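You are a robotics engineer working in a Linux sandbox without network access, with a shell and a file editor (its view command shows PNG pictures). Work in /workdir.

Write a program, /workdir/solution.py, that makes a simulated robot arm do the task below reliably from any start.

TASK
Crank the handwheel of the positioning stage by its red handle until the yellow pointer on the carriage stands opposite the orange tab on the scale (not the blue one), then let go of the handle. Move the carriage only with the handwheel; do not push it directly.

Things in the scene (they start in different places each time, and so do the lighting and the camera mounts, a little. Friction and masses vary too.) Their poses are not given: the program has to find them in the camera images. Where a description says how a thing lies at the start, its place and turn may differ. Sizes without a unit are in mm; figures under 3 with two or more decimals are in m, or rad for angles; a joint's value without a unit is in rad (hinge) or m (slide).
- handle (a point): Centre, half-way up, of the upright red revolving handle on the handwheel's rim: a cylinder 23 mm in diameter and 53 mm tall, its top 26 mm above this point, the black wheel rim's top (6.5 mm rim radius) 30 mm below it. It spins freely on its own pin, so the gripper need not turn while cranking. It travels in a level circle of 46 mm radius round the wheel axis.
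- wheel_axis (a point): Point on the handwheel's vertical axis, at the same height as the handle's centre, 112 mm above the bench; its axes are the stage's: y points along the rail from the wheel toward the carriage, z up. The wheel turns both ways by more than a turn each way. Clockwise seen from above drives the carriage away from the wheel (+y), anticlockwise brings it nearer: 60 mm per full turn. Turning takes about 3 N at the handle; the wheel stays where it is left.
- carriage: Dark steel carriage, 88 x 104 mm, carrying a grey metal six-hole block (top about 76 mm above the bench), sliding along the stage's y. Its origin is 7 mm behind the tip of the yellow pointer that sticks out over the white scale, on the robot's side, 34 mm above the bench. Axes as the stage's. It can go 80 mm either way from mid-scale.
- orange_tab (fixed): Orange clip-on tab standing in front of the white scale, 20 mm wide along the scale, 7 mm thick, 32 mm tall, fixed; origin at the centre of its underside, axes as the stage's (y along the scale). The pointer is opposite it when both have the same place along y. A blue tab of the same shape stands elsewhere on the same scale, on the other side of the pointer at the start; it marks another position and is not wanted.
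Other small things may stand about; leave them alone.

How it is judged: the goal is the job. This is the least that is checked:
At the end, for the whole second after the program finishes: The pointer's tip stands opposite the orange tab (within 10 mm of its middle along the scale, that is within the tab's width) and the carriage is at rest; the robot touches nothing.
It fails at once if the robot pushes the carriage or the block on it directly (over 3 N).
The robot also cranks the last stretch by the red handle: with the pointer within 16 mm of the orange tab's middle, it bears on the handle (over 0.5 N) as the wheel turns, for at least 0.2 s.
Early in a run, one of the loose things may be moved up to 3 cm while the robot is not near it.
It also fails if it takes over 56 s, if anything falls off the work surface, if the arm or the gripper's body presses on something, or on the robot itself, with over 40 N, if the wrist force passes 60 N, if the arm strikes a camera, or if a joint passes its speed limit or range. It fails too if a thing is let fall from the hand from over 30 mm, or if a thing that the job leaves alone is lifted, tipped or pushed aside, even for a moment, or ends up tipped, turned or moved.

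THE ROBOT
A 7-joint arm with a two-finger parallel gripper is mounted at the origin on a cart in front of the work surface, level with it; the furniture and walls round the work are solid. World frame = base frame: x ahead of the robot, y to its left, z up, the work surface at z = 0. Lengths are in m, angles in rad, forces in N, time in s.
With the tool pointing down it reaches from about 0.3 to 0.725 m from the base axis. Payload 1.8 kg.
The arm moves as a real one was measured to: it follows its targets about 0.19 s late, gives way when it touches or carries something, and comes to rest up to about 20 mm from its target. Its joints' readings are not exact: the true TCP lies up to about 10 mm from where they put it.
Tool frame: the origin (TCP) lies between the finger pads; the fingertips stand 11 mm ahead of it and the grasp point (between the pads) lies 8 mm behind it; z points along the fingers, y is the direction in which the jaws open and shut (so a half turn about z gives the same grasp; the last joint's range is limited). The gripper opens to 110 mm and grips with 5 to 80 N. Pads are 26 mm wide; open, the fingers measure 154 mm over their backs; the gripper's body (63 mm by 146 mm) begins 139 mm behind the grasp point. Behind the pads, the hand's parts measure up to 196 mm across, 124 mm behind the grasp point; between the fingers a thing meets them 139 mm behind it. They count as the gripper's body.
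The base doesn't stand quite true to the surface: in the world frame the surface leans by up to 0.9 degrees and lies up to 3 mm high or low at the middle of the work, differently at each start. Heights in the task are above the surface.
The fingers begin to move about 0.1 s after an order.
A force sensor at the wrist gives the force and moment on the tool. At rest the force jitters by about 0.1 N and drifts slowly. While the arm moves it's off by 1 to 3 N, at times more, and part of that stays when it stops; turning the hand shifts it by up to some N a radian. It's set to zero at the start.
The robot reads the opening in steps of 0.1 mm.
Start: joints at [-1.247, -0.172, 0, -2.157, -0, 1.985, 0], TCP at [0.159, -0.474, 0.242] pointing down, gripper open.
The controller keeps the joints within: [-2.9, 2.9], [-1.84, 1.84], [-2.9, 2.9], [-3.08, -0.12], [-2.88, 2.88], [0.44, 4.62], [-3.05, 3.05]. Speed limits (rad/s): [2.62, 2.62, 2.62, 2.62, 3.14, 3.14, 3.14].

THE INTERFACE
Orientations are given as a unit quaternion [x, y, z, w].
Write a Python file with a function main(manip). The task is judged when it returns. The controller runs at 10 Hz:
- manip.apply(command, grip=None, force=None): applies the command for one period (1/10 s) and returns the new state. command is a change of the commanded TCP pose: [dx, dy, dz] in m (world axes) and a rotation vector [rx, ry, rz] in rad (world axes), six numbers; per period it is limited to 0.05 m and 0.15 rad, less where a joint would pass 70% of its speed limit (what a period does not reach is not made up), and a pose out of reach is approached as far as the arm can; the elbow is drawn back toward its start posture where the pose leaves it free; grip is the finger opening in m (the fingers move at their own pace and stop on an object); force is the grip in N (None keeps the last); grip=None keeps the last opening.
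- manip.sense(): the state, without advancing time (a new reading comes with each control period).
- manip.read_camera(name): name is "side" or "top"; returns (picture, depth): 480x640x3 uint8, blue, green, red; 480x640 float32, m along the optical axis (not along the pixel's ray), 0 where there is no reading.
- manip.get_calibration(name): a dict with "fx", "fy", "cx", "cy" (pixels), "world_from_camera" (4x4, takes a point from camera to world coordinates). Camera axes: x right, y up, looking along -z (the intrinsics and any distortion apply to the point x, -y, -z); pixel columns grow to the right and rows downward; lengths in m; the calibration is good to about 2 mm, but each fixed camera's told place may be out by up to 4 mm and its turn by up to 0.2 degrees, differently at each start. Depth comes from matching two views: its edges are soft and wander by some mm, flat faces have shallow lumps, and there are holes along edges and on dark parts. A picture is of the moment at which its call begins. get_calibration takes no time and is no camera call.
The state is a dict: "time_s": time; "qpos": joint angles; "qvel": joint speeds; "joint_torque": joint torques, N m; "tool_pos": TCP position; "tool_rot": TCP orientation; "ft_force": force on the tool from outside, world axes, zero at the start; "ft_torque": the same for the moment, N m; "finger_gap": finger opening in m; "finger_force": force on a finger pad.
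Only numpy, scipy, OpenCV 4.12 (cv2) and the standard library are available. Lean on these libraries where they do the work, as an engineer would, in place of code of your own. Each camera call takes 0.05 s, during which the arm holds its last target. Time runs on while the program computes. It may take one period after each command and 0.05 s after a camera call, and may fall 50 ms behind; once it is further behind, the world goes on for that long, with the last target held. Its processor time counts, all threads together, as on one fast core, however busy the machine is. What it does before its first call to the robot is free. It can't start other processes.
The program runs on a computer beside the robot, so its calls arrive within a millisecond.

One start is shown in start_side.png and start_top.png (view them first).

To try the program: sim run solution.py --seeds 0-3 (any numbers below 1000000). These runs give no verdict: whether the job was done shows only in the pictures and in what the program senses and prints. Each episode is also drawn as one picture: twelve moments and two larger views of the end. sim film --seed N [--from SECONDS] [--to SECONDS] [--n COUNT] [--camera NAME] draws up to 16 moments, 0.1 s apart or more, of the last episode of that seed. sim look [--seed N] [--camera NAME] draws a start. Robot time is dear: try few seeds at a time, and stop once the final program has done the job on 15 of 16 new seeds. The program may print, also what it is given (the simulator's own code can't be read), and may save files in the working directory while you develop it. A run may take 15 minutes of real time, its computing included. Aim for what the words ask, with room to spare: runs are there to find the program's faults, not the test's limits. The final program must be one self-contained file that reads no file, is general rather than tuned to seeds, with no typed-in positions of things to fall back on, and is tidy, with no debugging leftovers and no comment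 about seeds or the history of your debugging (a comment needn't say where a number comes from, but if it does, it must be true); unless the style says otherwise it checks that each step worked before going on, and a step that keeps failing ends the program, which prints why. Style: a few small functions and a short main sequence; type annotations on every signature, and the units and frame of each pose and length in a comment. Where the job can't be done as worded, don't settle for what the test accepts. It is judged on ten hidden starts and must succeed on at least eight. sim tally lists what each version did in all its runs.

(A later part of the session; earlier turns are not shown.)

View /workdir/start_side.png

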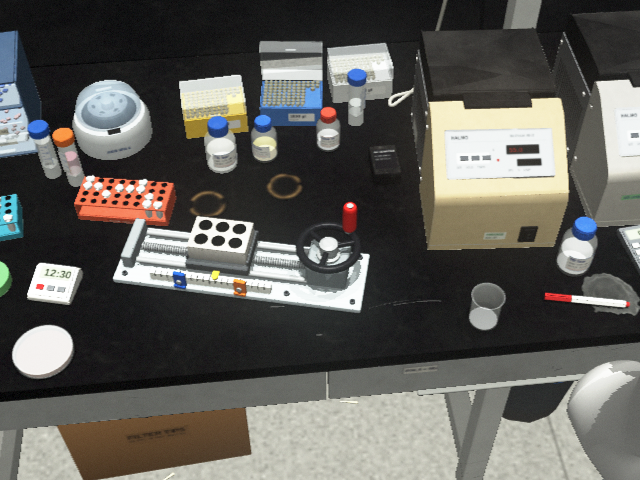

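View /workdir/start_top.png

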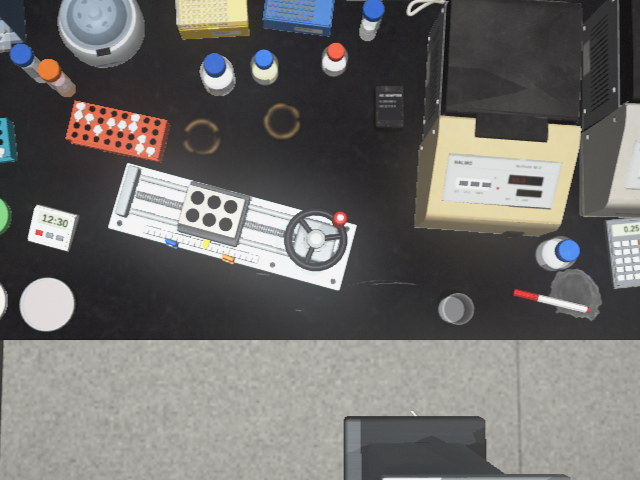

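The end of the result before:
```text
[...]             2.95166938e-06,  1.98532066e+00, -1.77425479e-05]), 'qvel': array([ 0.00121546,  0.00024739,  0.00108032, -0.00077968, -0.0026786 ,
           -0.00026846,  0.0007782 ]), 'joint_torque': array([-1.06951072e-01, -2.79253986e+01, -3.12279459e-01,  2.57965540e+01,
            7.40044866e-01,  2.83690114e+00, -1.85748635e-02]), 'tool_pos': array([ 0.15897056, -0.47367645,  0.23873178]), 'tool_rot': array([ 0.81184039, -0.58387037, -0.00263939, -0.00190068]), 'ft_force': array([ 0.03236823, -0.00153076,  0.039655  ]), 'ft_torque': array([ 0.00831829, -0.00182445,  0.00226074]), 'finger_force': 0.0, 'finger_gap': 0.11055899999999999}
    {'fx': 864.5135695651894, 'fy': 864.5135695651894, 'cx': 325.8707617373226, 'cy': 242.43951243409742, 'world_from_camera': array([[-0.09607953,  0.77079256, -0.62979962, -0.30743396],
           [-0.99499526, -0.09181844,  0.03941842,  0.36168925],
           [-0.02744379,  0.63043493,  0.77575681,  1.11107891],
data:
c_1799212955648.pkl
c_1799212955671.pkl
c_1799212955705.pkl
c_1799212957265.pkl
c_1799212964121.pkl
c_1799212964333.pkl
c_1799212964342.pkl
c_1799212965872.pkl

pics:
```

```bash
cd /workdir; cat > v.py <<'E'
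import pickle,glob,cv2,numpy as np
D=[pickle.load(open(f,'rb')) for f in sorted(glob.glob('data/c_*'))]
for n in('side','top'):
    ims=[d[n]['frames'][0][0] for d in D]+[np.zeros((480,640,3),np.uint8)]
    cv2.imwrite(f'm_{n}.png',np.vstack([np.hstack(ims[i*3:i*3+3]) for i in range(3)]))
E
python3 v.py
```

View /workdir/m_top.png

View /workdir/m_side.png

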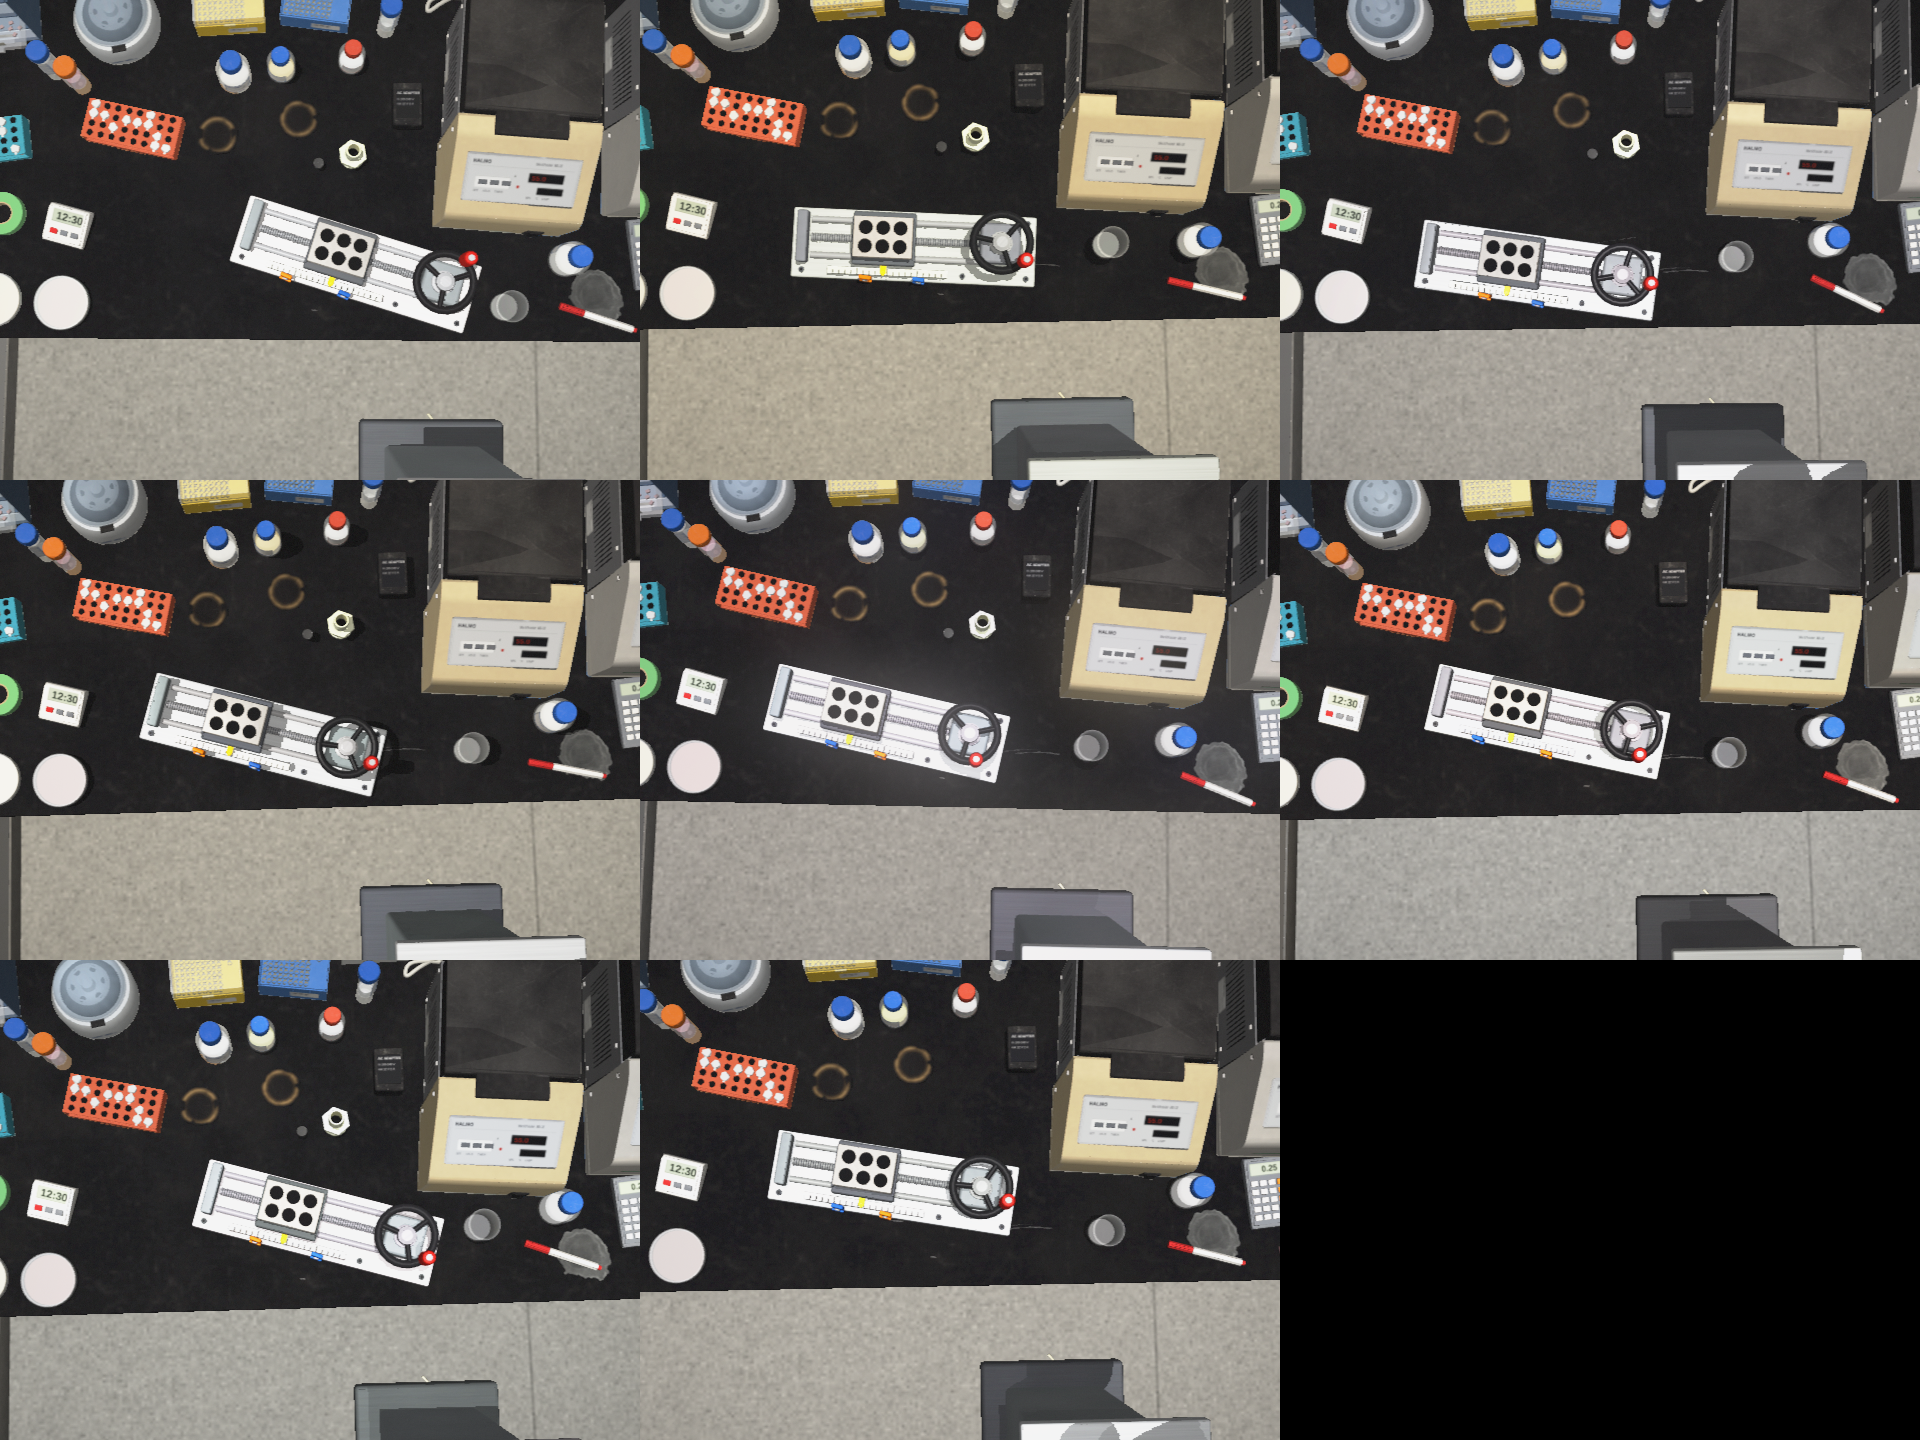

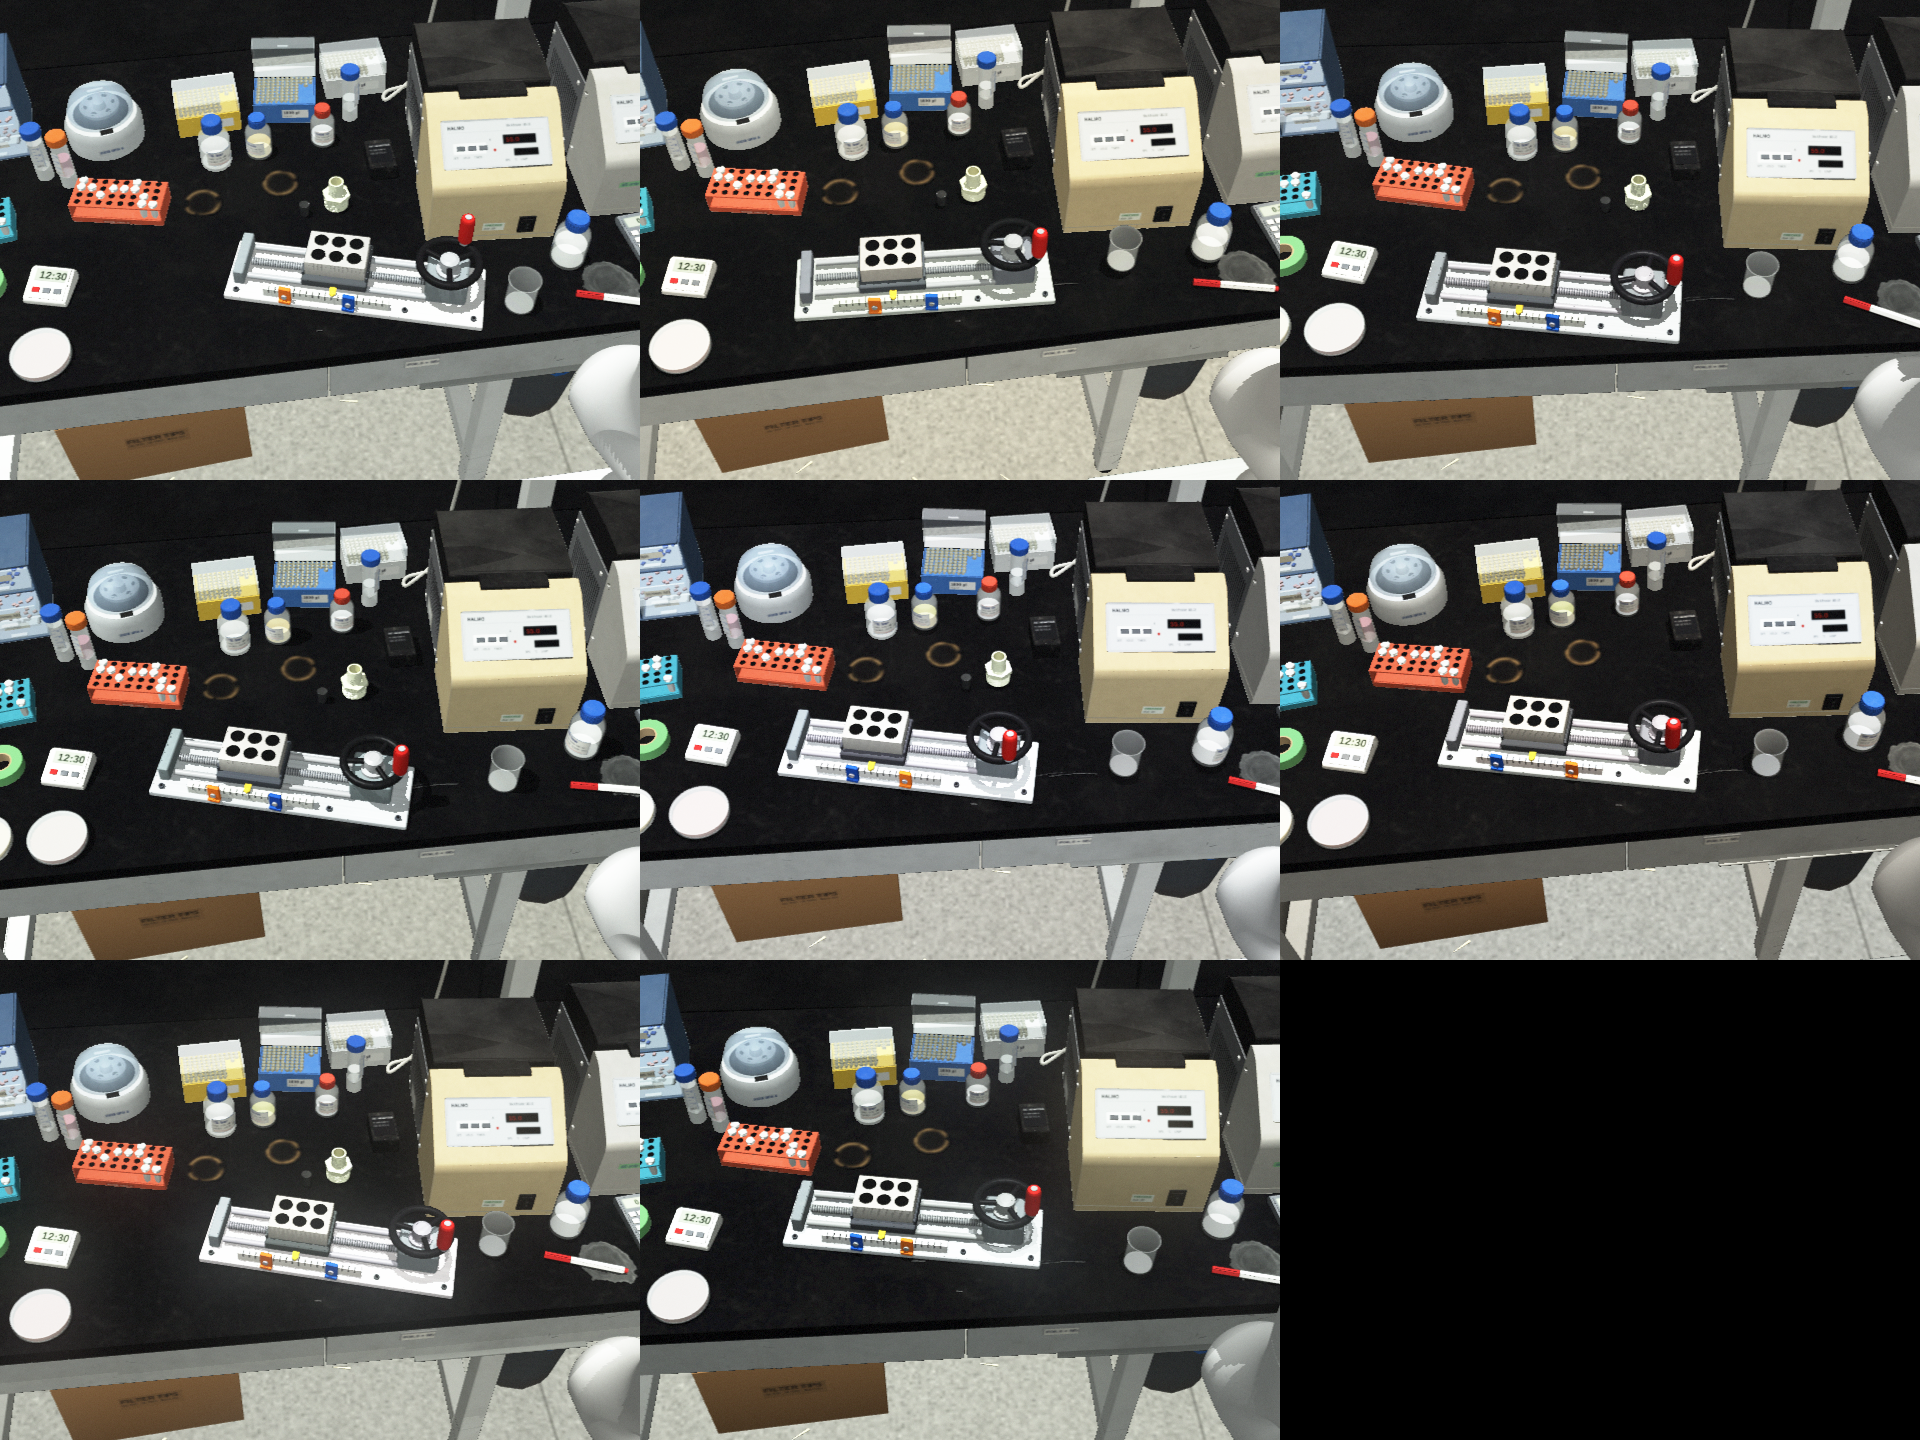

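```bash
cd /workdir; cat > v2.py <<'E'
import pickle,glob,cv2,numpy as np
D=[pickle.load(open(f,'rb')) for f in sorted(glob.glob('data/c_*'))]
def cloud(c,z):
    v,u=np.indices(z.shape)
    P=np.stack([(u-c['cx'])/c['fx']*z,-(v-c['cy'])/c['fy']*z,-z],-1)
    T=c['world_from_camera'];return P@T[:3,:3].T+T[:3,3]
d=D[0]
rows=[]
for n in('top','side'):
    im,z=d[n]['frames'][0]
    P=cloud(d[n]['cal'],z)
    h=cv2.applyColorMap(np.clip(P[...,2]/0.16*255,0,255).astype(np.uint8),cv2.COLORMAP_TURBO);h[z==0]=0
    s=np.s_[180:345,220:540]
    rows.append(np.hstack([cv2.resize(x[s],None,fx=3,fy=3,interpolation=cv2.INTER_NEAREST) for x in(im,h)]))
    print((d[n]['frames'][1][1]-z)[(z>0)&(d[n]['frames'][1][1]>0)].std())
cv2.imwrite('a.png',np.vstack(rows))
# height map
H=np.zeros((500,700))
for n in('top','side'):
    z=d[n]['frames'][0][1];P=cloud(d[n]['cal'],z)[z>0]
    r=((1.0-P[:,0])/.002).astype(int);c=((.8-P[:,1])/.002).astype(int);ok=(r>=0)&(r<500)&(c>=0)&(c<700)
    np.maximum.at(H,(r[ok],c[ok]),P[ok,2])
h=cv2.resize(cv2.applyColorMap(np.clip(H/.35*255,0,255).astype(np.uint8),cv2.COLORMAP_TURBO),None,fx=2,fy=2)
for x in np.arange(0,1,.1): cv2.line(h,(0,int((1-x)*1000)),(1400,int((1-x)*1000)),(255,255,255));cv2.putText(h,'%.1f'%x,(0,int((1-x)*1000)),0,.5,(255,255,255))
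for y in np.arange(-.6,.8,.1): cv2.line(h,(int((.8-y)*1000),0),(int((.8-y)*1000),1000),(255,255,255));cv2.putText(h,'%.1f'%y,(int((.8-y)*1000),15),0,.5,(255,255,255))
cv2.imwrite('b.png',h)
for x in np.arange(.5,.9,.02): print(round(x,2), H[int((1-x)/.002)-3:int((1-x)/.002)+3,400:440].max().round(3))
E
python3 v2.py
```

View /workdir/a.png

View /workdir/b.png

```text
0.0074292077
0.007963055
0.5 0.018
0.52 0.011
0.54 0.122
0.56 0.149
0.58 0.162
0.6 0.175
0.62 0.19
0.64 0.203
0.66 0.214
0.68 0.235
0.7 0.235
0.72 0.233
0.74 0.233
0.76 0.233
0.78 0.235
0.8 0.232
0.82 0.233
0.84 0.233
0.86 0.231
0.88 0.233
```

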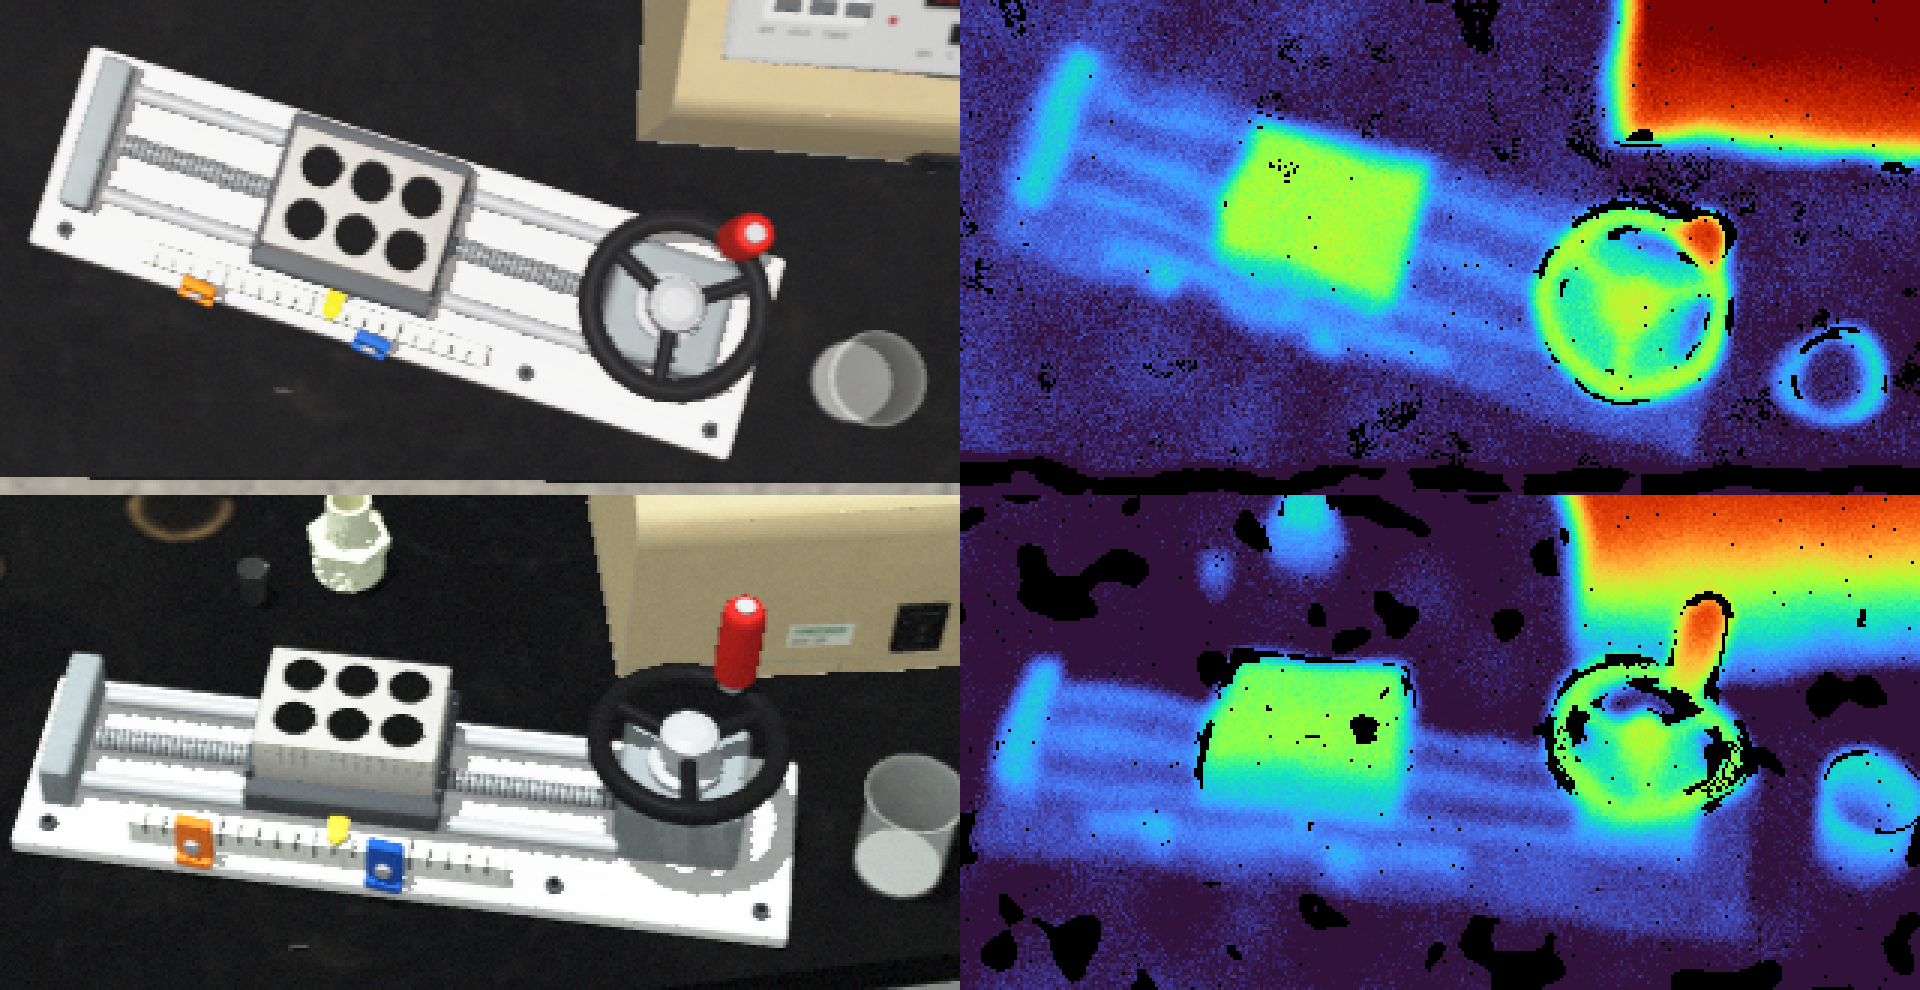

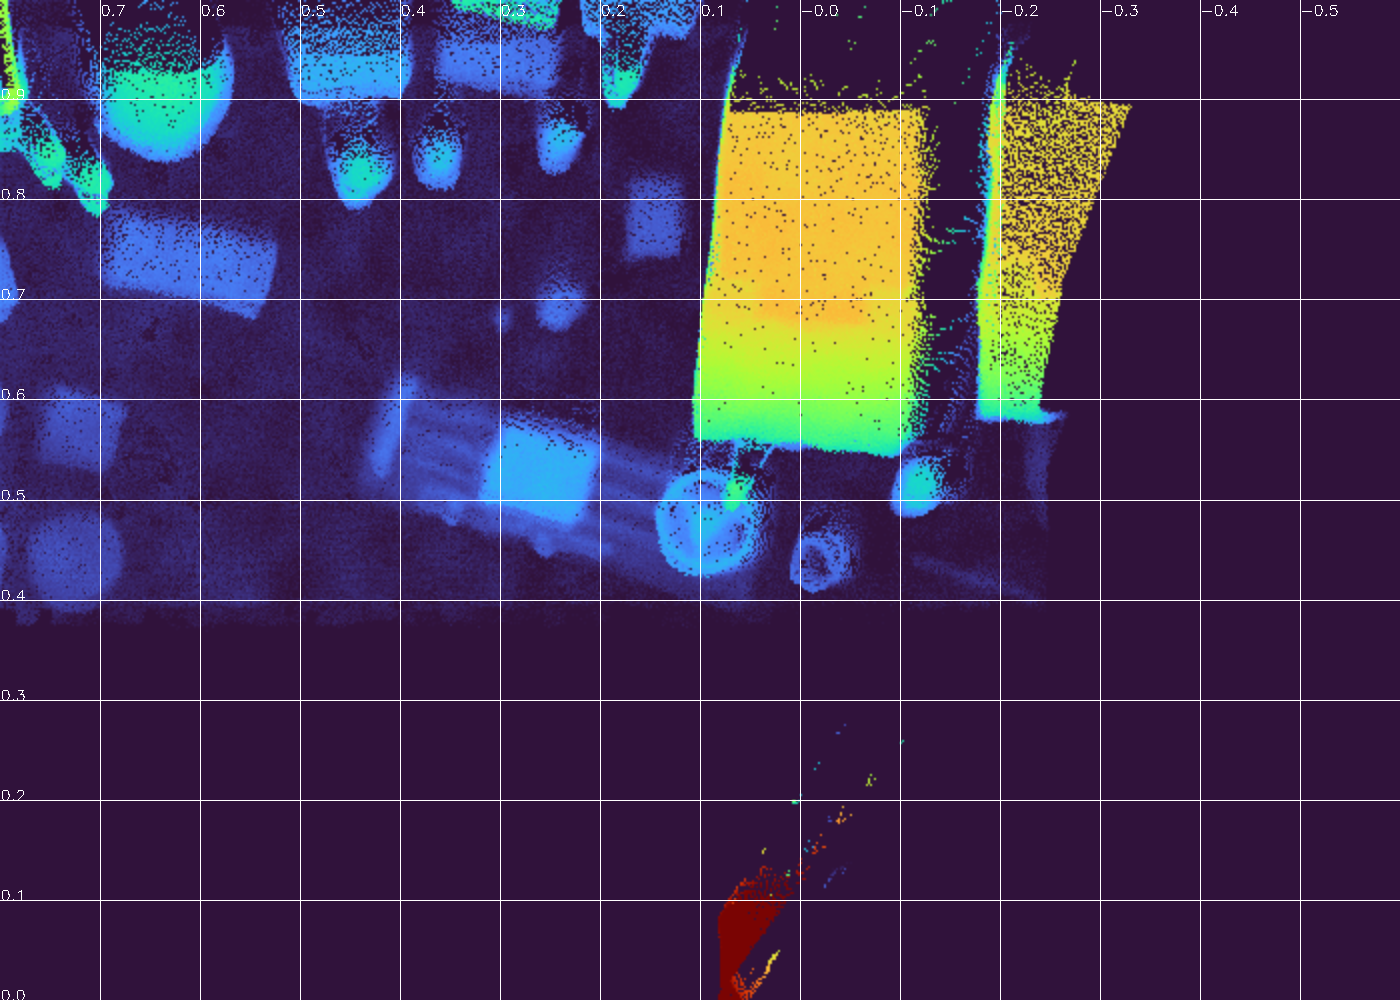

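```bash
cd /workdir; cat > v3.py <<'E'
import pickle,glob,cv2,numpy as np
D=[pickle.load(open(f,'rb')) for f in sorted(glob.glob('data/c_*'))]
def cloud(c,z):
    v,u=np.indices(z.shape)
    P=np.stack([(u-c['cx'])/c['fx']*z,-(v-c['cy'])/c['fy']*z,-z],-1)
    T=c['world_from_camera'];return P@T[:3,:3].T+T[:3,3]
R=dict(red=(170,6),orange=(7,21),yellow=(23,38),blue=(98,122))
tiles=[]
for i,d in enumerate(D):
  for n in('top','side'):
    im,z=d[n]['frames'][0];P=cloud(d[n]['cal'],z);hsv=cv2.cvtColor(im,cv2.COLOR_BGR2HSV)
    Q=P[(z>0)&(abs(P[...,2])<.015)&(hsv[...,2]<70)&(P[...,0]>.41)&(P[...,0]<.75)&(P[...,1]>0)&(P[...,1]<.55)]
    pl=np.linalg.lstsq(np.c_[Q[:,:2]-[.5,.2],np.ones(len(Q))],Q[:,2],rcond=None)[0]
    print(i,n,'plane',pl.round(4))
    for k,(a,b) in R.items():
        h=hsv[...,0];m=((h>=a)&(h<=b) if a<b else (h>=a)|(h<=b))&(hsv[...,1]>100)&(hsv[...,2]>70)
        N,L,S,C=cv2.connectedComponentsWithStats(m.astype(np.uint8))
        for j in range(1,N):
            if S[j,4]<12: continue
            mm=(L==j)&(z>0)
            if not mm.any(): print('nodepth',k,C[j]);continue
            p=np.median(P[mm],0)
            if p[0]<.62 and p[0]>.38 and 0<p[1]<.55 and p[2]>0: print('   ',k,S[j,4],p.round(3),np.median(hsv[L==j],0))
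            if k=='red' and p[2]>.09 and p[0]<.62 and S[j,4]>60:
                u,v=C[j].astype(int);tiles.append(cv2.resize(im[v-50:v+60,u-70:u+40],None,fx=4,fy=4,interpolation=cv2.INTER_CUBIC))
cv2.imwrite('a.png',np.vstack([np.hstack(tiles[i*4:i*4+4]) for i in range(4)]))
E
python3 v3.py
```

View /workdir/a.png

```text
0 top plane [0.0002 0.0061 0.004 ]
    red 208 [0.509 0.066 0.119] [  1.  207.  164.5]
    orange 84 [0.488 0.349 0.023] [ 15.  199.5 242. ]
    yellow 53 [0.48  0.273 0.037] [ 29. 201. 247.]
    blue 73 [0.459 0.252 0.033] [109. 188. 216.]
0 side plane [-0.0043  0.0023  0.0002]
    red 389 [0.499 0.067 0.109] [  1. 212. 155.]
    orange 182 [0.481 0.351 0.03 ] [ 12.  202.5 194. ]
    yellow 61 [0.475 0.277 0.031] [ 29. 164. 254.]
    blue 183 [0.451 0.255 0.028] [110. 206. 144.]
nodepth blue [559.2 373.7]
1 top plane [-0.0098 -0.0015  0.004 ]
    red 167 [0.474 0.177 0.117] [  2. 208. 209.]
    orange 84 [0.456 0.43  0.03 ] [ 14.  224.5 225. ]
    yellow 64 [0.469 0.4   0.038] [ 30.  201.5 247. ]
    blue 69 [0.451 0.342 0.04 ] [108. 186. 216.]
1 side plane [-0.0119 -0.0037 -0.0025]
    red 409 [0.476 0.169 0.111] [  1. 214. 158.]
    orange 191 [0.461 0.423 0.027] [ 12. 207. 183.]
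    yellow 64 [0.478 0.394 0.028] [ 30. 157. 255.]
    blue 175 [0.455 0.335 0.028] [109. 202. 142.]
2 top plane [ 0.0083  0.     -0.0067]
    red 148 [0.451 0.205 0.111] [  1.  199.5 199.5]
    orange 76 [0.437 0.476 0.021] [ 14.  199.  240.5]
    yellow 52 [0.447 0.44  0.022] [ 30. 150. 247.]
    blue 66 [0.424 0.388 0.022] [109.  170.  216.5]
2 side plane [ 0.0165 -0.     -0.0021]
    red 418 [0.446 0.207 0.105] [  1. 212. 131.]
    orange 195 [0.439 0.477 0.026] [ 11. 204. 173.]
    yellow 66 [0.449 0.439 0.03 ] [ 29. 170. 254.]
    blue 181 [0.423 0.388 0.026] [110. 203. 115.]
nodepth blue [567.54166667 387.45833333]
3 top plane [ 0.0006  0.012  -0.0006]
    red 151 [0.452 0.202 0.111] [  1. 207. 192.]
    orange 75 [0.485 0.485 0.03 ] [ 16. 213. 241.]
    yellow 59 [0.485 0.433 0.032] [ 29. 202. 247.]
    blue 66 [0.458 0.39  0.033] [109. 175. 213.]
3 side plane [0.0056 0.011  0.0003]
    red 413 [0.445 0.208 0.109] [  1. 214. 147.]
    orange 185 [0.483 0.49  0.033] [ 12. 202. 202.]
    yellow 64 [0.487 0.438 0.034] [ 29. 171. 254.]
    blue 186 [0.455 0.396 0.034] [111.  206.  145.5]
4 top plane [-0.0071  0.001   0.0044]
    red 120 [0.462 0.248 0.125] [  1.  164.  234.5]
    orange 52 [0.466 0.402 0.031] [ 13.  168.5 229.5]
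    yellow 47 [0.492 0.457 0.038] [ 30. 144. 244.]
    blue 64 [0.484 0.486 0.038] [110.5 159.  226. ]
4 side plane [-0.0036  0.0011  0.0065]
    red 388 [0.453 0.249 0.119] [  1. 216. 149.]
    orange 154 [0.467 0.407 0.033] [ 12. 211. 193.]
    yellow 61 [0.495 0.46  0.04 ] [ 30. 155. 254.]
    yellow 20 [0.474 0.407 0.043] [ 24. 178. 254.]
    blue 174 [0.485 0.489 0.037] [111.  209.5 141. ]
5 top plane [-0.002   0.011  -0.0027]
    red 142 [0.472 0.216 0.114] [  1.  200.  229.5]
    orange 67 [0.483 0.368 0.022] [ 15. 200. 233.]
    yellow 52 [0.513 0.427 0.037] [ 30. 165. 246.]
    blue 74 [0.512 0.482 0.024] [108. 179. 230.]
5 side plane [ 0.0013  0.0097 -0.0027]
    red 412 [0.47  0.217 0.105] [  1. 216. 118.]
    orange 189 [0.486 0.369 0.028] [ 10. 209. 140.]
    yellow 61 [0.516 0.428 0.034] [ 30. 160. 254.]
    blue 177 [0.513 0.484 0.028] [110. 202. 105.]
6 top plane [-0.0113 -0.0057 -0.0037]
    red 175 [0.451 0.109 0.11 ] [  1. 203. 202.]
    orange 58 [0.491 0.377 0.021] [ 15.  202.5 229. ]
    yellow 56 [0.493 0.332 0.027] [ 30. 182. 245.]
    blue 72 [0.462 0.277 0.026] [107. 175. 236.]
6 side plane [-0.013  -0.0044  0.0003]
    red 404 [0.454 0.108 0.105] [  1. 180. 139.]
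    orange 172 [0.494 0.377 0.028] [ 10.  171.  167.5]
    yellow 57 [0.499 0.331 0.032] [ 30. 149. 254.]
    blue 165 [0.467 0.275 0.025] [110. 151. 137.]
7 top plane [0.0086 0.0173 0.0005]
    red 170 [0.511 0.187 0.116] [  1.  200.  205.5]
    orange 66 [0.501 0.379 0.029] [ 15.  203.5 233. ]
    yellow 54 [0.523 0.418 0.038] [ 30. 177. 246.]
    blue 81 [0.515 0.457 0.036] [109. 185. 221.]
7 side plane [ 0.0112  0.0072 -0.0022]
    red 413 [0.509 0.189 0.106] [  1. 173. 118.]
    orange 163 [0.498 0.381 0.029] [ 12. 210. 143.]
    yellow 64 [0.526 0.42  0.032] [ 30.  159.  253.5]
    blue 184 [0.515 0.46  0.028] [110.  206.  111.5]
```

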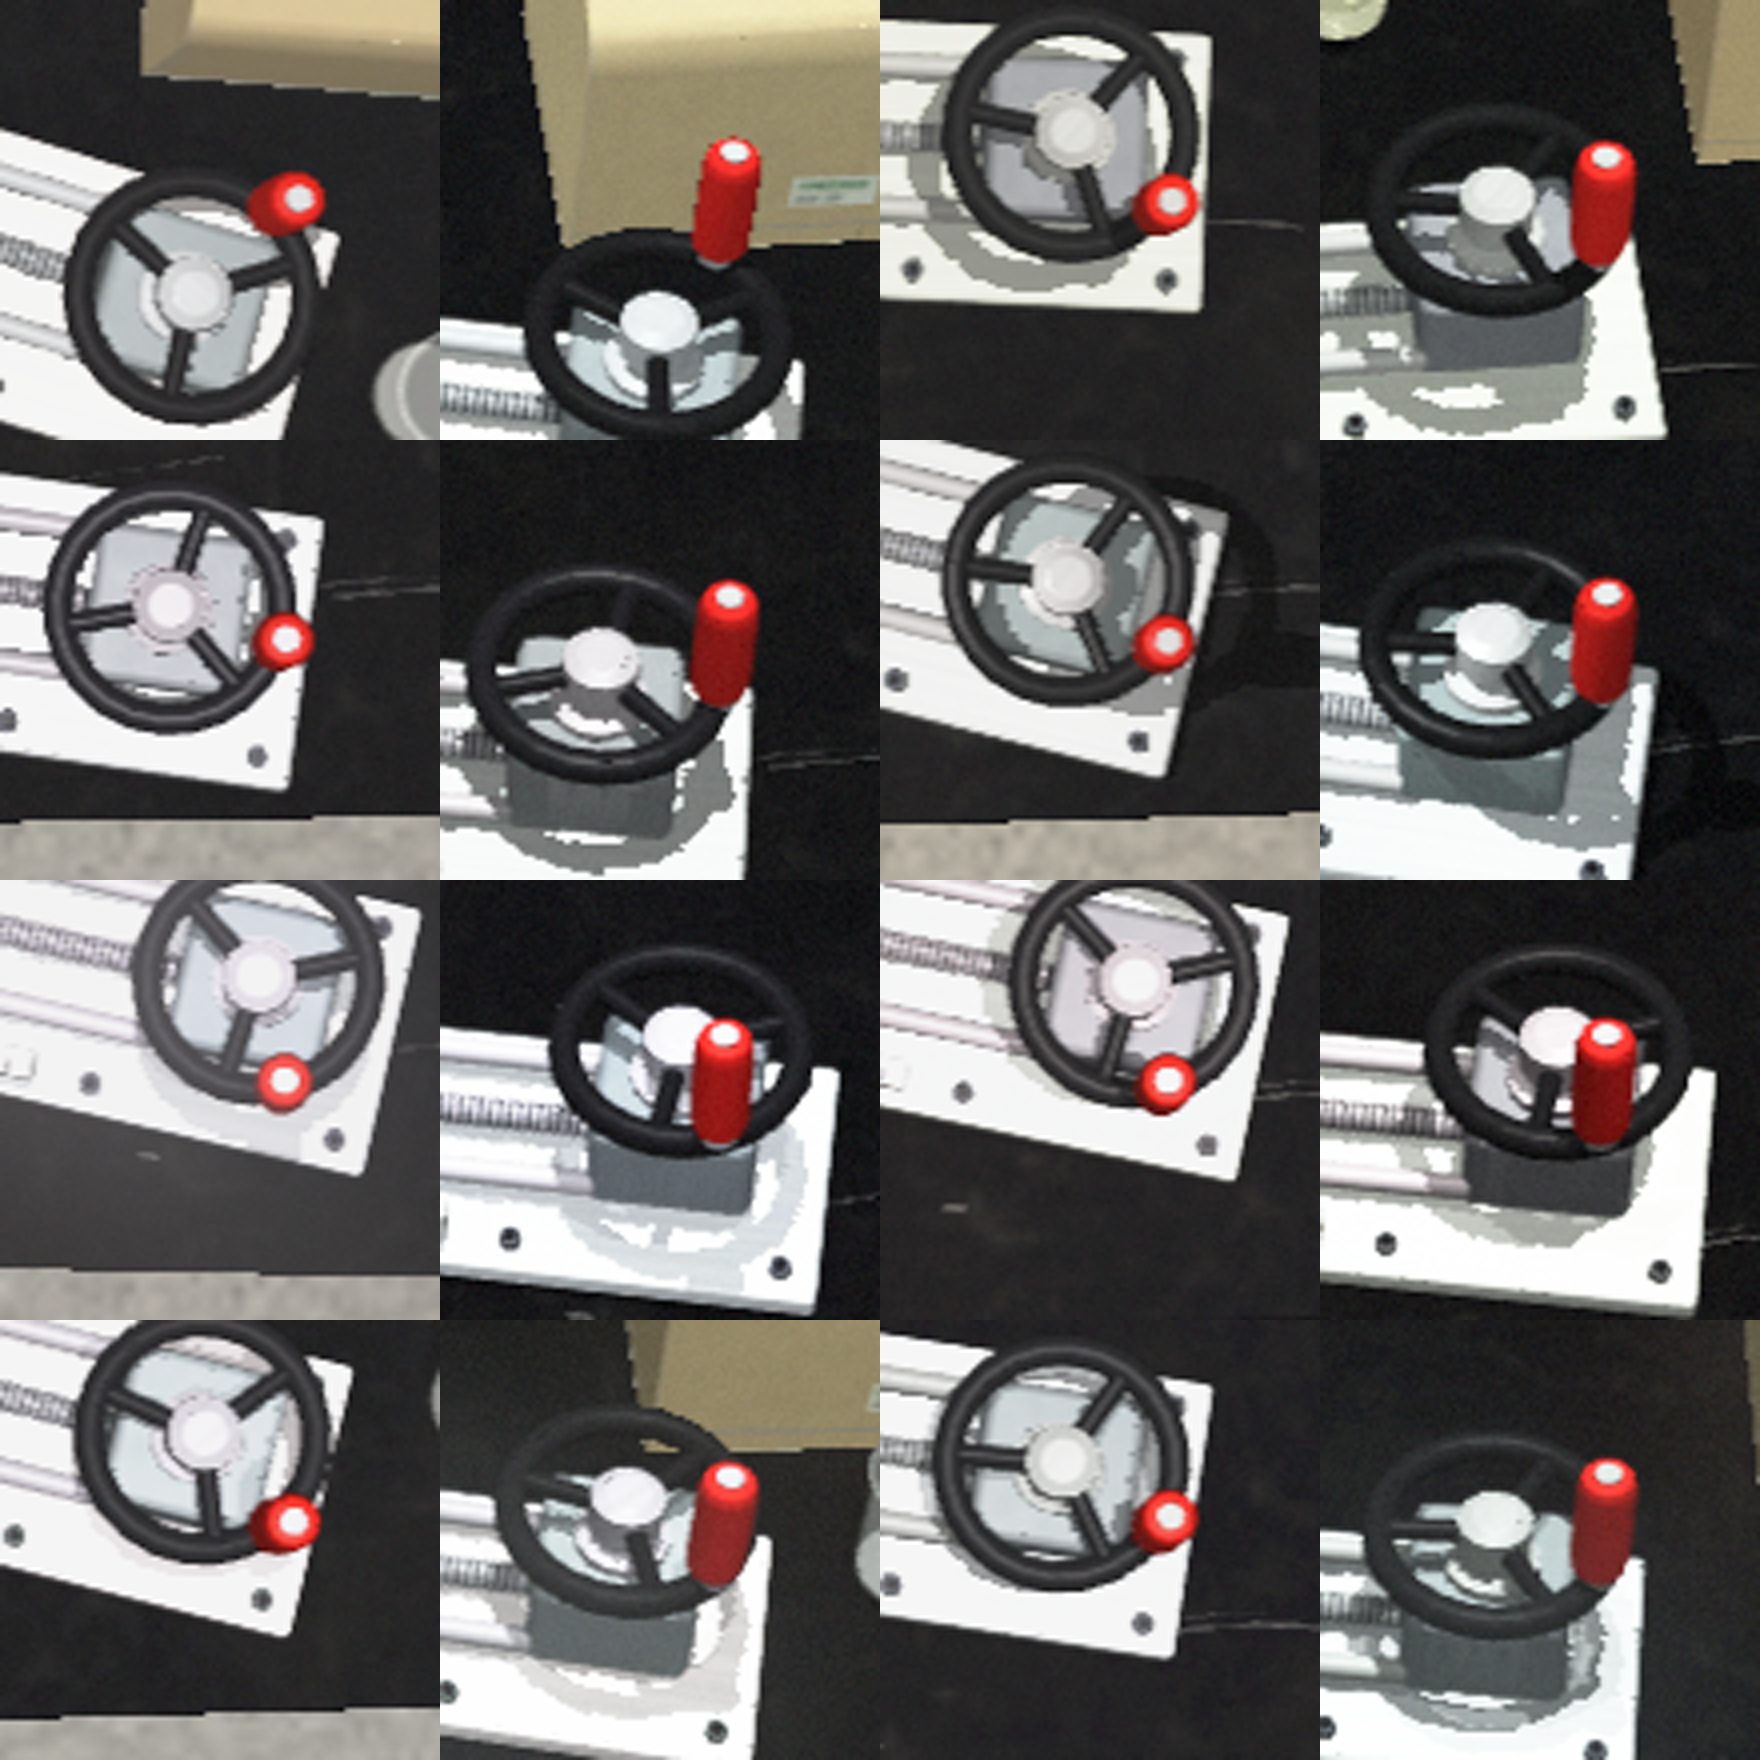

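```bash
cd /workdir; cat > per.py <<'E'
from __future__ import annotations

from dataclasses import dataclass
from typing import Any

import cv2
import numpy as np
from scipy.spatial.transform import Rotation

Array = np.ndarray

# Heights above the bench, m.
HANDLE_Z = 0.112
HANDLE_TOP_Z = 0.138
RIM_Z = 0.0755
POINTER_Z = 0.034
TAB_Z = 0.030
# Sizes, m.
CRANK_RADIUS = 0.046
HANDLE_WIDTH = 0.023
TRAVEL_PER_RAD = -0.060 / (2 * np.pi)  # along the stage's y, per anticlockwise rad

HUES = {"red": (-10, 6), "orange": (7, 21), "yellow": (25, 38), "blue": (98, 122)}


class Failure(Exception):
    """A step did not work; the message says why."""


class View:
    """One camera picture with its world-frame points (m) and the bench plane as seen in it."""

    def __init__(self, manip: Any, name: str, bench: Array | None = None) -> None:
        self.image, depth = manip.read_camera(name)
        cal = manip.get_calibration(name)
        pose = np.asarray(cal["world_from_camera"])
        intrinsics = np.array([[cal["fx"], 0, cal["cx"]], [0, cal["fy"], cal["cy"]], [0, 0, 1]])
        self.origin = pose[:3, 3]
        self.ray_from_pixel = pose[:3, :3] @ np.diag([1, -1, -1]) @ np.linalg.inv(intrinsics)
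        self.depth = depth
        self.hsv = cv2.cvtColor(self.image, cv2.COLOR_BGR2HSV)
        self.bench = self.fit_bench() if bench is None else bench  # z = bench . (x, y, 1)

    def points(self, rows: Array, cols: Array) -> Array:
        """World points (m) of those of the pixels that have a depth."""
        depth = self.depth[rows, cols]
        rays = np.column_stack([cols, rows, np.ones(len(rows))]) @ self.ray_from_pixel.T
        return (self.origin + rays * depth[:, None])[depth > 0]

    def fit_bench(self) -> Array:
        """Plane through the dark points near z = 0."""
        rows, cols = np.nonzero(self.hsv[::4, ::4, 2] < 100)
        points = self.points(4 * rows, 4 * cols)
        basis = np.column_stack([points[:, :2], np.ones(len(points))])
        plane = np.zeros(3)
        for band in (0.02, 0.01, 0.006):
            near = np.abs(points[:, 2] - basis @ plane) < band
            plane = np.linalg.lstsq(basis[near], points[near, 2], rcond=None)[0]
        return plane

    def height(self, point: Array) -> float:
        """Height (m) of a world point above the bench."""
        return point[2] - self.bench @ [point[0], point[1], 1]

    def at_height(self, pixel: Array, height: float) -> Array:
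        """World point (m) where the pixel's ray is `height` (m) above the bench."""
        ray = self.ray_from_pixel @ [pixel[0], pixel[1], 1]
        descent = ray[2] - self.bench[:2] @ ray[:2]
        return self.origin + ray * (height - self.height(self.origin)) / descent

    def project(self, points: Array) -> Array:
        """Pixels (column, row) of world points (m)."""
        scaled = (points - self.origin) @ np.linalg.inv(self.ray_from_pixel).T
        return scaled[..., :2] / scaled[..., 2:]

    def blobs(self, colour: str, heights: tuple[float, float], areas: tuple[float, float]) -> list[Array]:
        """Pixel lists (column, row) of a colour's patches within the heights (m) and areas (mm^2)."""
        low, high = HUES[colour]
        hue = self.hsv[..., 0]
        in_hue = (hue <= high) & (hue >= low) if low >= 0 else (hue <= high) | (hue >= 180 + low)
        mask = in_hue & (self.hsv[..., 1] > 90) & (self.hsv[..., 2] > 60)
        _, labels, stats, _ = cv2.connectedComponentsWithStats(mask.astype(np.uint8))
        pixel_angle = np.linalg.norm(self.ray_from_pixel[:, 0])
        found = []
        for label in np.nonzero(stats[1:, cv2.CC_STAT_AREA] >= 15)[0] + 1:
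            left, top, width, tall, count = stats[label]
            rows, cols = np.nonzero(labels[top:top + tall, left:left + width] == label)
            points = self.points(rows + top, cols + left)
            if len(points) == 0:
                continue
            middle = np.median(points, axis=0)
            area = count * (1000 * pixel_angle * np.linalg.norm(middle - self.origin)) ** 2
            if heights[0] < self.height(middle) < heights[1] and areas[0] < area < areas[1]:
                found.append(np.column_stack([cols + left, rows + top]))
        return found


def find_handles(view: View) -> list[Array]:
    """World centres (m) of the red posts at the handle's height, each located by its white cap."""
    handles = []
    for blob in view.blobs("red", (0.09, 0.15), (150, 2000)):
        inside = np.zeros(view.depth.shape, np.uint8)
        cv2.fillConvexPoly(inside, cv2.convexHull(blob.astype(np.int32)), 1)
        rows, cols = np.nonzero(inside)
        whiteness = np.maximum(view.image[rows, cols].min(axis=1) - 130.0, 0)
        if np.count_nonzero(whiteness) >= 6:
            cap = np.average(np.column_stack([cols, rows]), axis=0, weights=whiteness)
            handles.append(view.at_height(cap, HANDLE_TOP_Z) - [0, 0, HANDLE_TOP_Z - HANDLE_Z])
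    return handles


def find_wheel(top: View, handle: Array) -> tuple[Array, float]:
    """World xy (m) of the dark rim's centre beside the handle, and how well it matches (0 to 1)."""
    step = 0.001  # m per cell of the level map
    span = np.arange(-120, 121) * step
    offsets = np.stack([*np.meshgrid(span, span, indexing="ij"), np.zeros((241, 241))], axis=-1)
    pixels = top.project(handle + offsets + [0, 0, RIM_Z - HANDLE_Z]).astype(np.float32)
    level_map = cv2.remap(top.hsv[..., 2], pixels, None, cv2.INTER_LINEAR).astype(np.float32)
    radius = np.linalg.norm(offsets[60:-60, 60:-60], axis=-1)
    off_rim = np.abs(radius - CRANK_RADIUS)
    on, beside = off_rim < 0.0055, (off_rim > 0.0065) & (off_rim < 0.012)
    template = (beside / beside.sum() - on / on.sum()).astype(np.float32)
    contrast = cv2.matchTemplate(np.minimum(level_map, 160), template, cv2.TM_CCORR) / 160
    contrast[off_rim > 0.008] = 0
    best = np.unravel_index(contrast.argmax(), contrast.shape)
    return handle[:2] + offsets[60:-60, 60:-60][best][:2], float(contrast[best])


def read_scale(view: View, wheel: Array) -> float | None:
    """Way (m, along the stage's y) from the pointer to the orange tab; None if they are hidden."""
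    def marks(colour: str, height: float, areas: tuple[float, float]) -> list[Array]:
        spots = [view.at_height(blob.mean(axis=0), height)[:2]
                 for blob in view.blobs(colour, (0.012, 0.06), areas)]
        return [spot for spot in spots if 0.07 < np.linalg.norm(spot - wheel) < 0.36]

    for orange in marks("orange", TAB_Z, (80, 800)):
        for blue in marks("blue", TAB_Z, (80, 800)):
            along = (orange - blue) / np.linalg.norm(orange - blue)
            along *= np.sign(along @ (orange - wheel))
            across = np.array([along[1], -along[0]])
            for pointer in marks("yellow", POINTER_Z, (60, 350)):
                if 0 < across @ (pointer - orange) < 0.035 and abs(along @ (pointer - orange)) < 0.17:
                    print('      dbg',np.degrees(np.arctan2(along[1],along[0])).round(1), (across @ (pointer - orange)).round(4),(across @ (wheel - orange)).round(4),(along @ (pointer - wheel)).round(4),(along @ (blue - pointer)).round(4))
                    return float(along @ (orange - pointer))
    return None
E
cat > t.py <<'E'
import pickle,glob,time
from per import *
class M:
    def __init__(s,d): s.d=d
    def read_camera(s,n): return s.d[n]['frames'][0]
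    def get_calibration(s,n): return s.d[n]['cal']
for f in sorted(glob.glob('data/c_*')):
    m=M(pickle.load(open(f,'rb')));t=time.time()
    top,side=View(m,'top'),View(m,'side')
    ht,hs=find_handles(top),find_handles(side)
    w,c=find_wheel(top,ht[0])
    print(np.round(ht,4),np.round(np.array(hs)-ht[0],4),w.round(4),round(c,2),np.linalg.norm(w-ht[0][:2]).round(4),round(read_scale(top,w),4),round(read_scale(side,w),4),round(time.time()-t,3))
E
python3 t.py
(cat per.py; cat <<'E'

import pickle,time
def main(manip):
    top,side=View(manip,'top'),View(manip,'side')
    h=(find_handles(top)[0]+find_handles(side)[0])/2
    s=manip.sense(); cmd=s['tool_pos'].copy(); R0=Rotation.from_quat(s['tool_rot'])
    rv=(Rotation.from_quat([1,0,0,0])*R0.inv()).as_rotvec()
    log=[];shots=[]
    def go(p,n,rv=np.zeros(3),grip=None):
        nonlocal cmd
        d=p-cmd;u=np.linspace(0,1,n+1);u=np.diff(3*u**2-2*u**3)
        for k in u:
            cmd=cmd+d*k
            s=manip.apply(np.r_[d*k,rv*k],grip=grip);log.append((cmd.copy(),s))
    def shot():
        s=manip.sense()
        print(round(s['time_s'],1),(s['tool_pos']-cmd).round(4),(Rotation.from_quat(s['tool_rot'])*Rotation.from_quat([1,0,0,0]).inv()).as_rotvec().round(3),s['ft_force'].round(1),s['finger_gap'])
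        shots.append((s,{n:manip.read_camera(n) for n in('top','side')}))
    go(np.r_[h[:2],.30],40,rv,.06);go(cmd,8);shot()
    go(h+[0,0,.065],12);go(cmd,8);shot()
    go(cmd,10,grip=0.0);shot()
    for d in([.003,0,0],)*4+([0,-.003,0],)*4:
        go(cmd+d,1);go(cmd,5);print((manip.sense()['tool_pos']-cmd).round(4))
    pickle.dump(dict(h=h,log=log,shots=shots,cal={n:manip.get_calibration(n) for n in('top','side')}),open('/workdir/data/h_%d.pkl'%int(time.time()*1000),'wb'))
E
) > hov.py; sim run hov.py --seeds 0-1
```

```text
      dbg 72.9 0.0156 0.0669 0.1748 -0.0258
      dbg 73.0 0.0168 0.0753 0.1762 -0.0273
[[0.5119 0.0603 0.1145]] [[-0.0063  0.0033 -0.0051]] [0.4779 0.0913] 0.42 0.046 0.0742 0.0727 0.044
      dbg 86.4 0.0146 0.0663 0.1904 -0.0585
      dbg 86.7 0.0165 0.0612 0.1842 -0.0592
[[0.4779 0.1729 0.1163]] [[ 0.0052 -0.0082 -0.0073]] [0.5089 0.2069] 0.4 0.046 0.0289 0.0288 0.028
      dbg 81.1 0.0144 0.0661 0.1881 -0.0546
      dbg 81.2 0.0167 0.0657 0.1894 -0.0544
[[0.4504 0.202  0.1039]] [[-0.0005  0.0021  0.0047]] [0.4674 0.245 ] 0.38 0.0462 0.0359 0.0354 0.021
      dbg 74.2 0.0145 0.0656 0.19 -0.0475
      dbg 74.2 0.0168 0.0691 0.1948 -0.0474
[[0.4527 0.2003 0.1111]] [[-0.0015  0.0065  0.0002]] [0.4817 0.2363] 0.38 0.0462 0.0504 0.0499 0.022
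      dbg 78.0 0.0145 0.0674 0.1954 0.0274
      dbg 76.4 0.0175 0.0748 0.1971 0.0261
[[0.4594 0.2449 0.1172]] [[-0.001   0.0032  0.002 ]] [0.5034 0.2549] 0.31 0.0451 -0.0573 -0.0587 0.024
      dbg 76.4 0.0153 0.0683 0.1955 0.0532
      dbg 77.0 0.0174 0.0658 0.1975 0.0535
[[0.4734 0.2149 0.1091]] [[ 0.0001  0.0017 -0.0003]] [0.5184 0.2249] 0.36 0.0461 -0.0644 -0.0646 0.028
      dbg 74.0 0.0149 0.0661 0.1916 -0.0601
      dbg 74.2 0.0166 0.0623 0.1917 -0.0606
[[0.4522 0.1073 0.1081]] [[ 0.005  -0.0009  0.0036]] [0.4892 0.1333] 0.37 0.0452 0.0444 0.0444 0.021
      dbg 79.8 0.015 0.0679 0.1888 0.0376
      dbg 78.8 0.0184 0.0737 0.1899 0.0369
[[0.5137 0.1839 0.1125]] [[-0.0001  0.0018 -0.0034]] [0.5417 0.2229] 0.36 0.048 -0.0421 -0.0435 0.02
seed 0: ran (14.3 s)
  peaks (forces smoothed over 0.04 s; joint_speed as a share of its limit): {'wrist_N': 0.82, 'joint_speed': 0.15}
  printed:
    4.9 [ 0.0013  0.0023 -0.0036] [ 0.018 -0.02   0.017] [-2.3 -1.  -0.2] 0.060006
    7.0 [-0.0018  0.0026 -0.0002] [0.019 0.013 0.015] [-2.3 -0.8  0.1] 0.060006
    8.1 [-0.0018  0.0025 -0.    ] [0.018 0.012 0.015] [-2.1 -0.7  0.1] 0.000411
    [-0.0041  0.0021  0.0002]
    [-0.0063  0.0017 -0.0004]
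    [-0.0081  0.0016 -0.0015]
    [-0.0077  0.0016 -0.0015]
    [-0.0073  0.0016 -0.0016]
    [-0.007   0.0017 -0.0016]
    [-0.0067  0.002  -0.0015]
    [-0.0064  0.0022 -0.0015]
seed 1: ran (14.3 s)
  peaks (forces smoothed over 0.04 s; joint_speed as a share of its limit): {'wrist_N': 1.02, 'joint_speed': 0.19}
  printed:
    4.9 [-0.0032  0.0009 -0.0028] [ 0.016 -0.003  0.017] [0.3 1.6 0.1] 0.060006
    7.0 [-0.0024  0.0021 -0.    ] [0.014 0.016 0.015] [0.6 1.8 0.1] 0.060006
    8.1 [-0.0023  0.002   0.0003] [0.014 0.015 0.015] [0.6 1.6 0.3] 0.000411
    [-0.0044  0.001   0.0005]
    [-0.0063  0.0002 -0.0004]
    [-0.0082 -0.0004 -0.0015]
    [-0.0079 -0.0002 -0.0015]
    [-0.0069  0.0001 -0.0016]
    [-0.006   0.0005 -0.0015]
    [-0.0052  0.0009 -0.0015]
    [-0.0044  0.0014 -0.0016]
seed 0 drawn, picture: /workdir/pics/film_10_0.png
seed 1 drawn, picture: /workdir/pics/film_10_1.png
2 run
```

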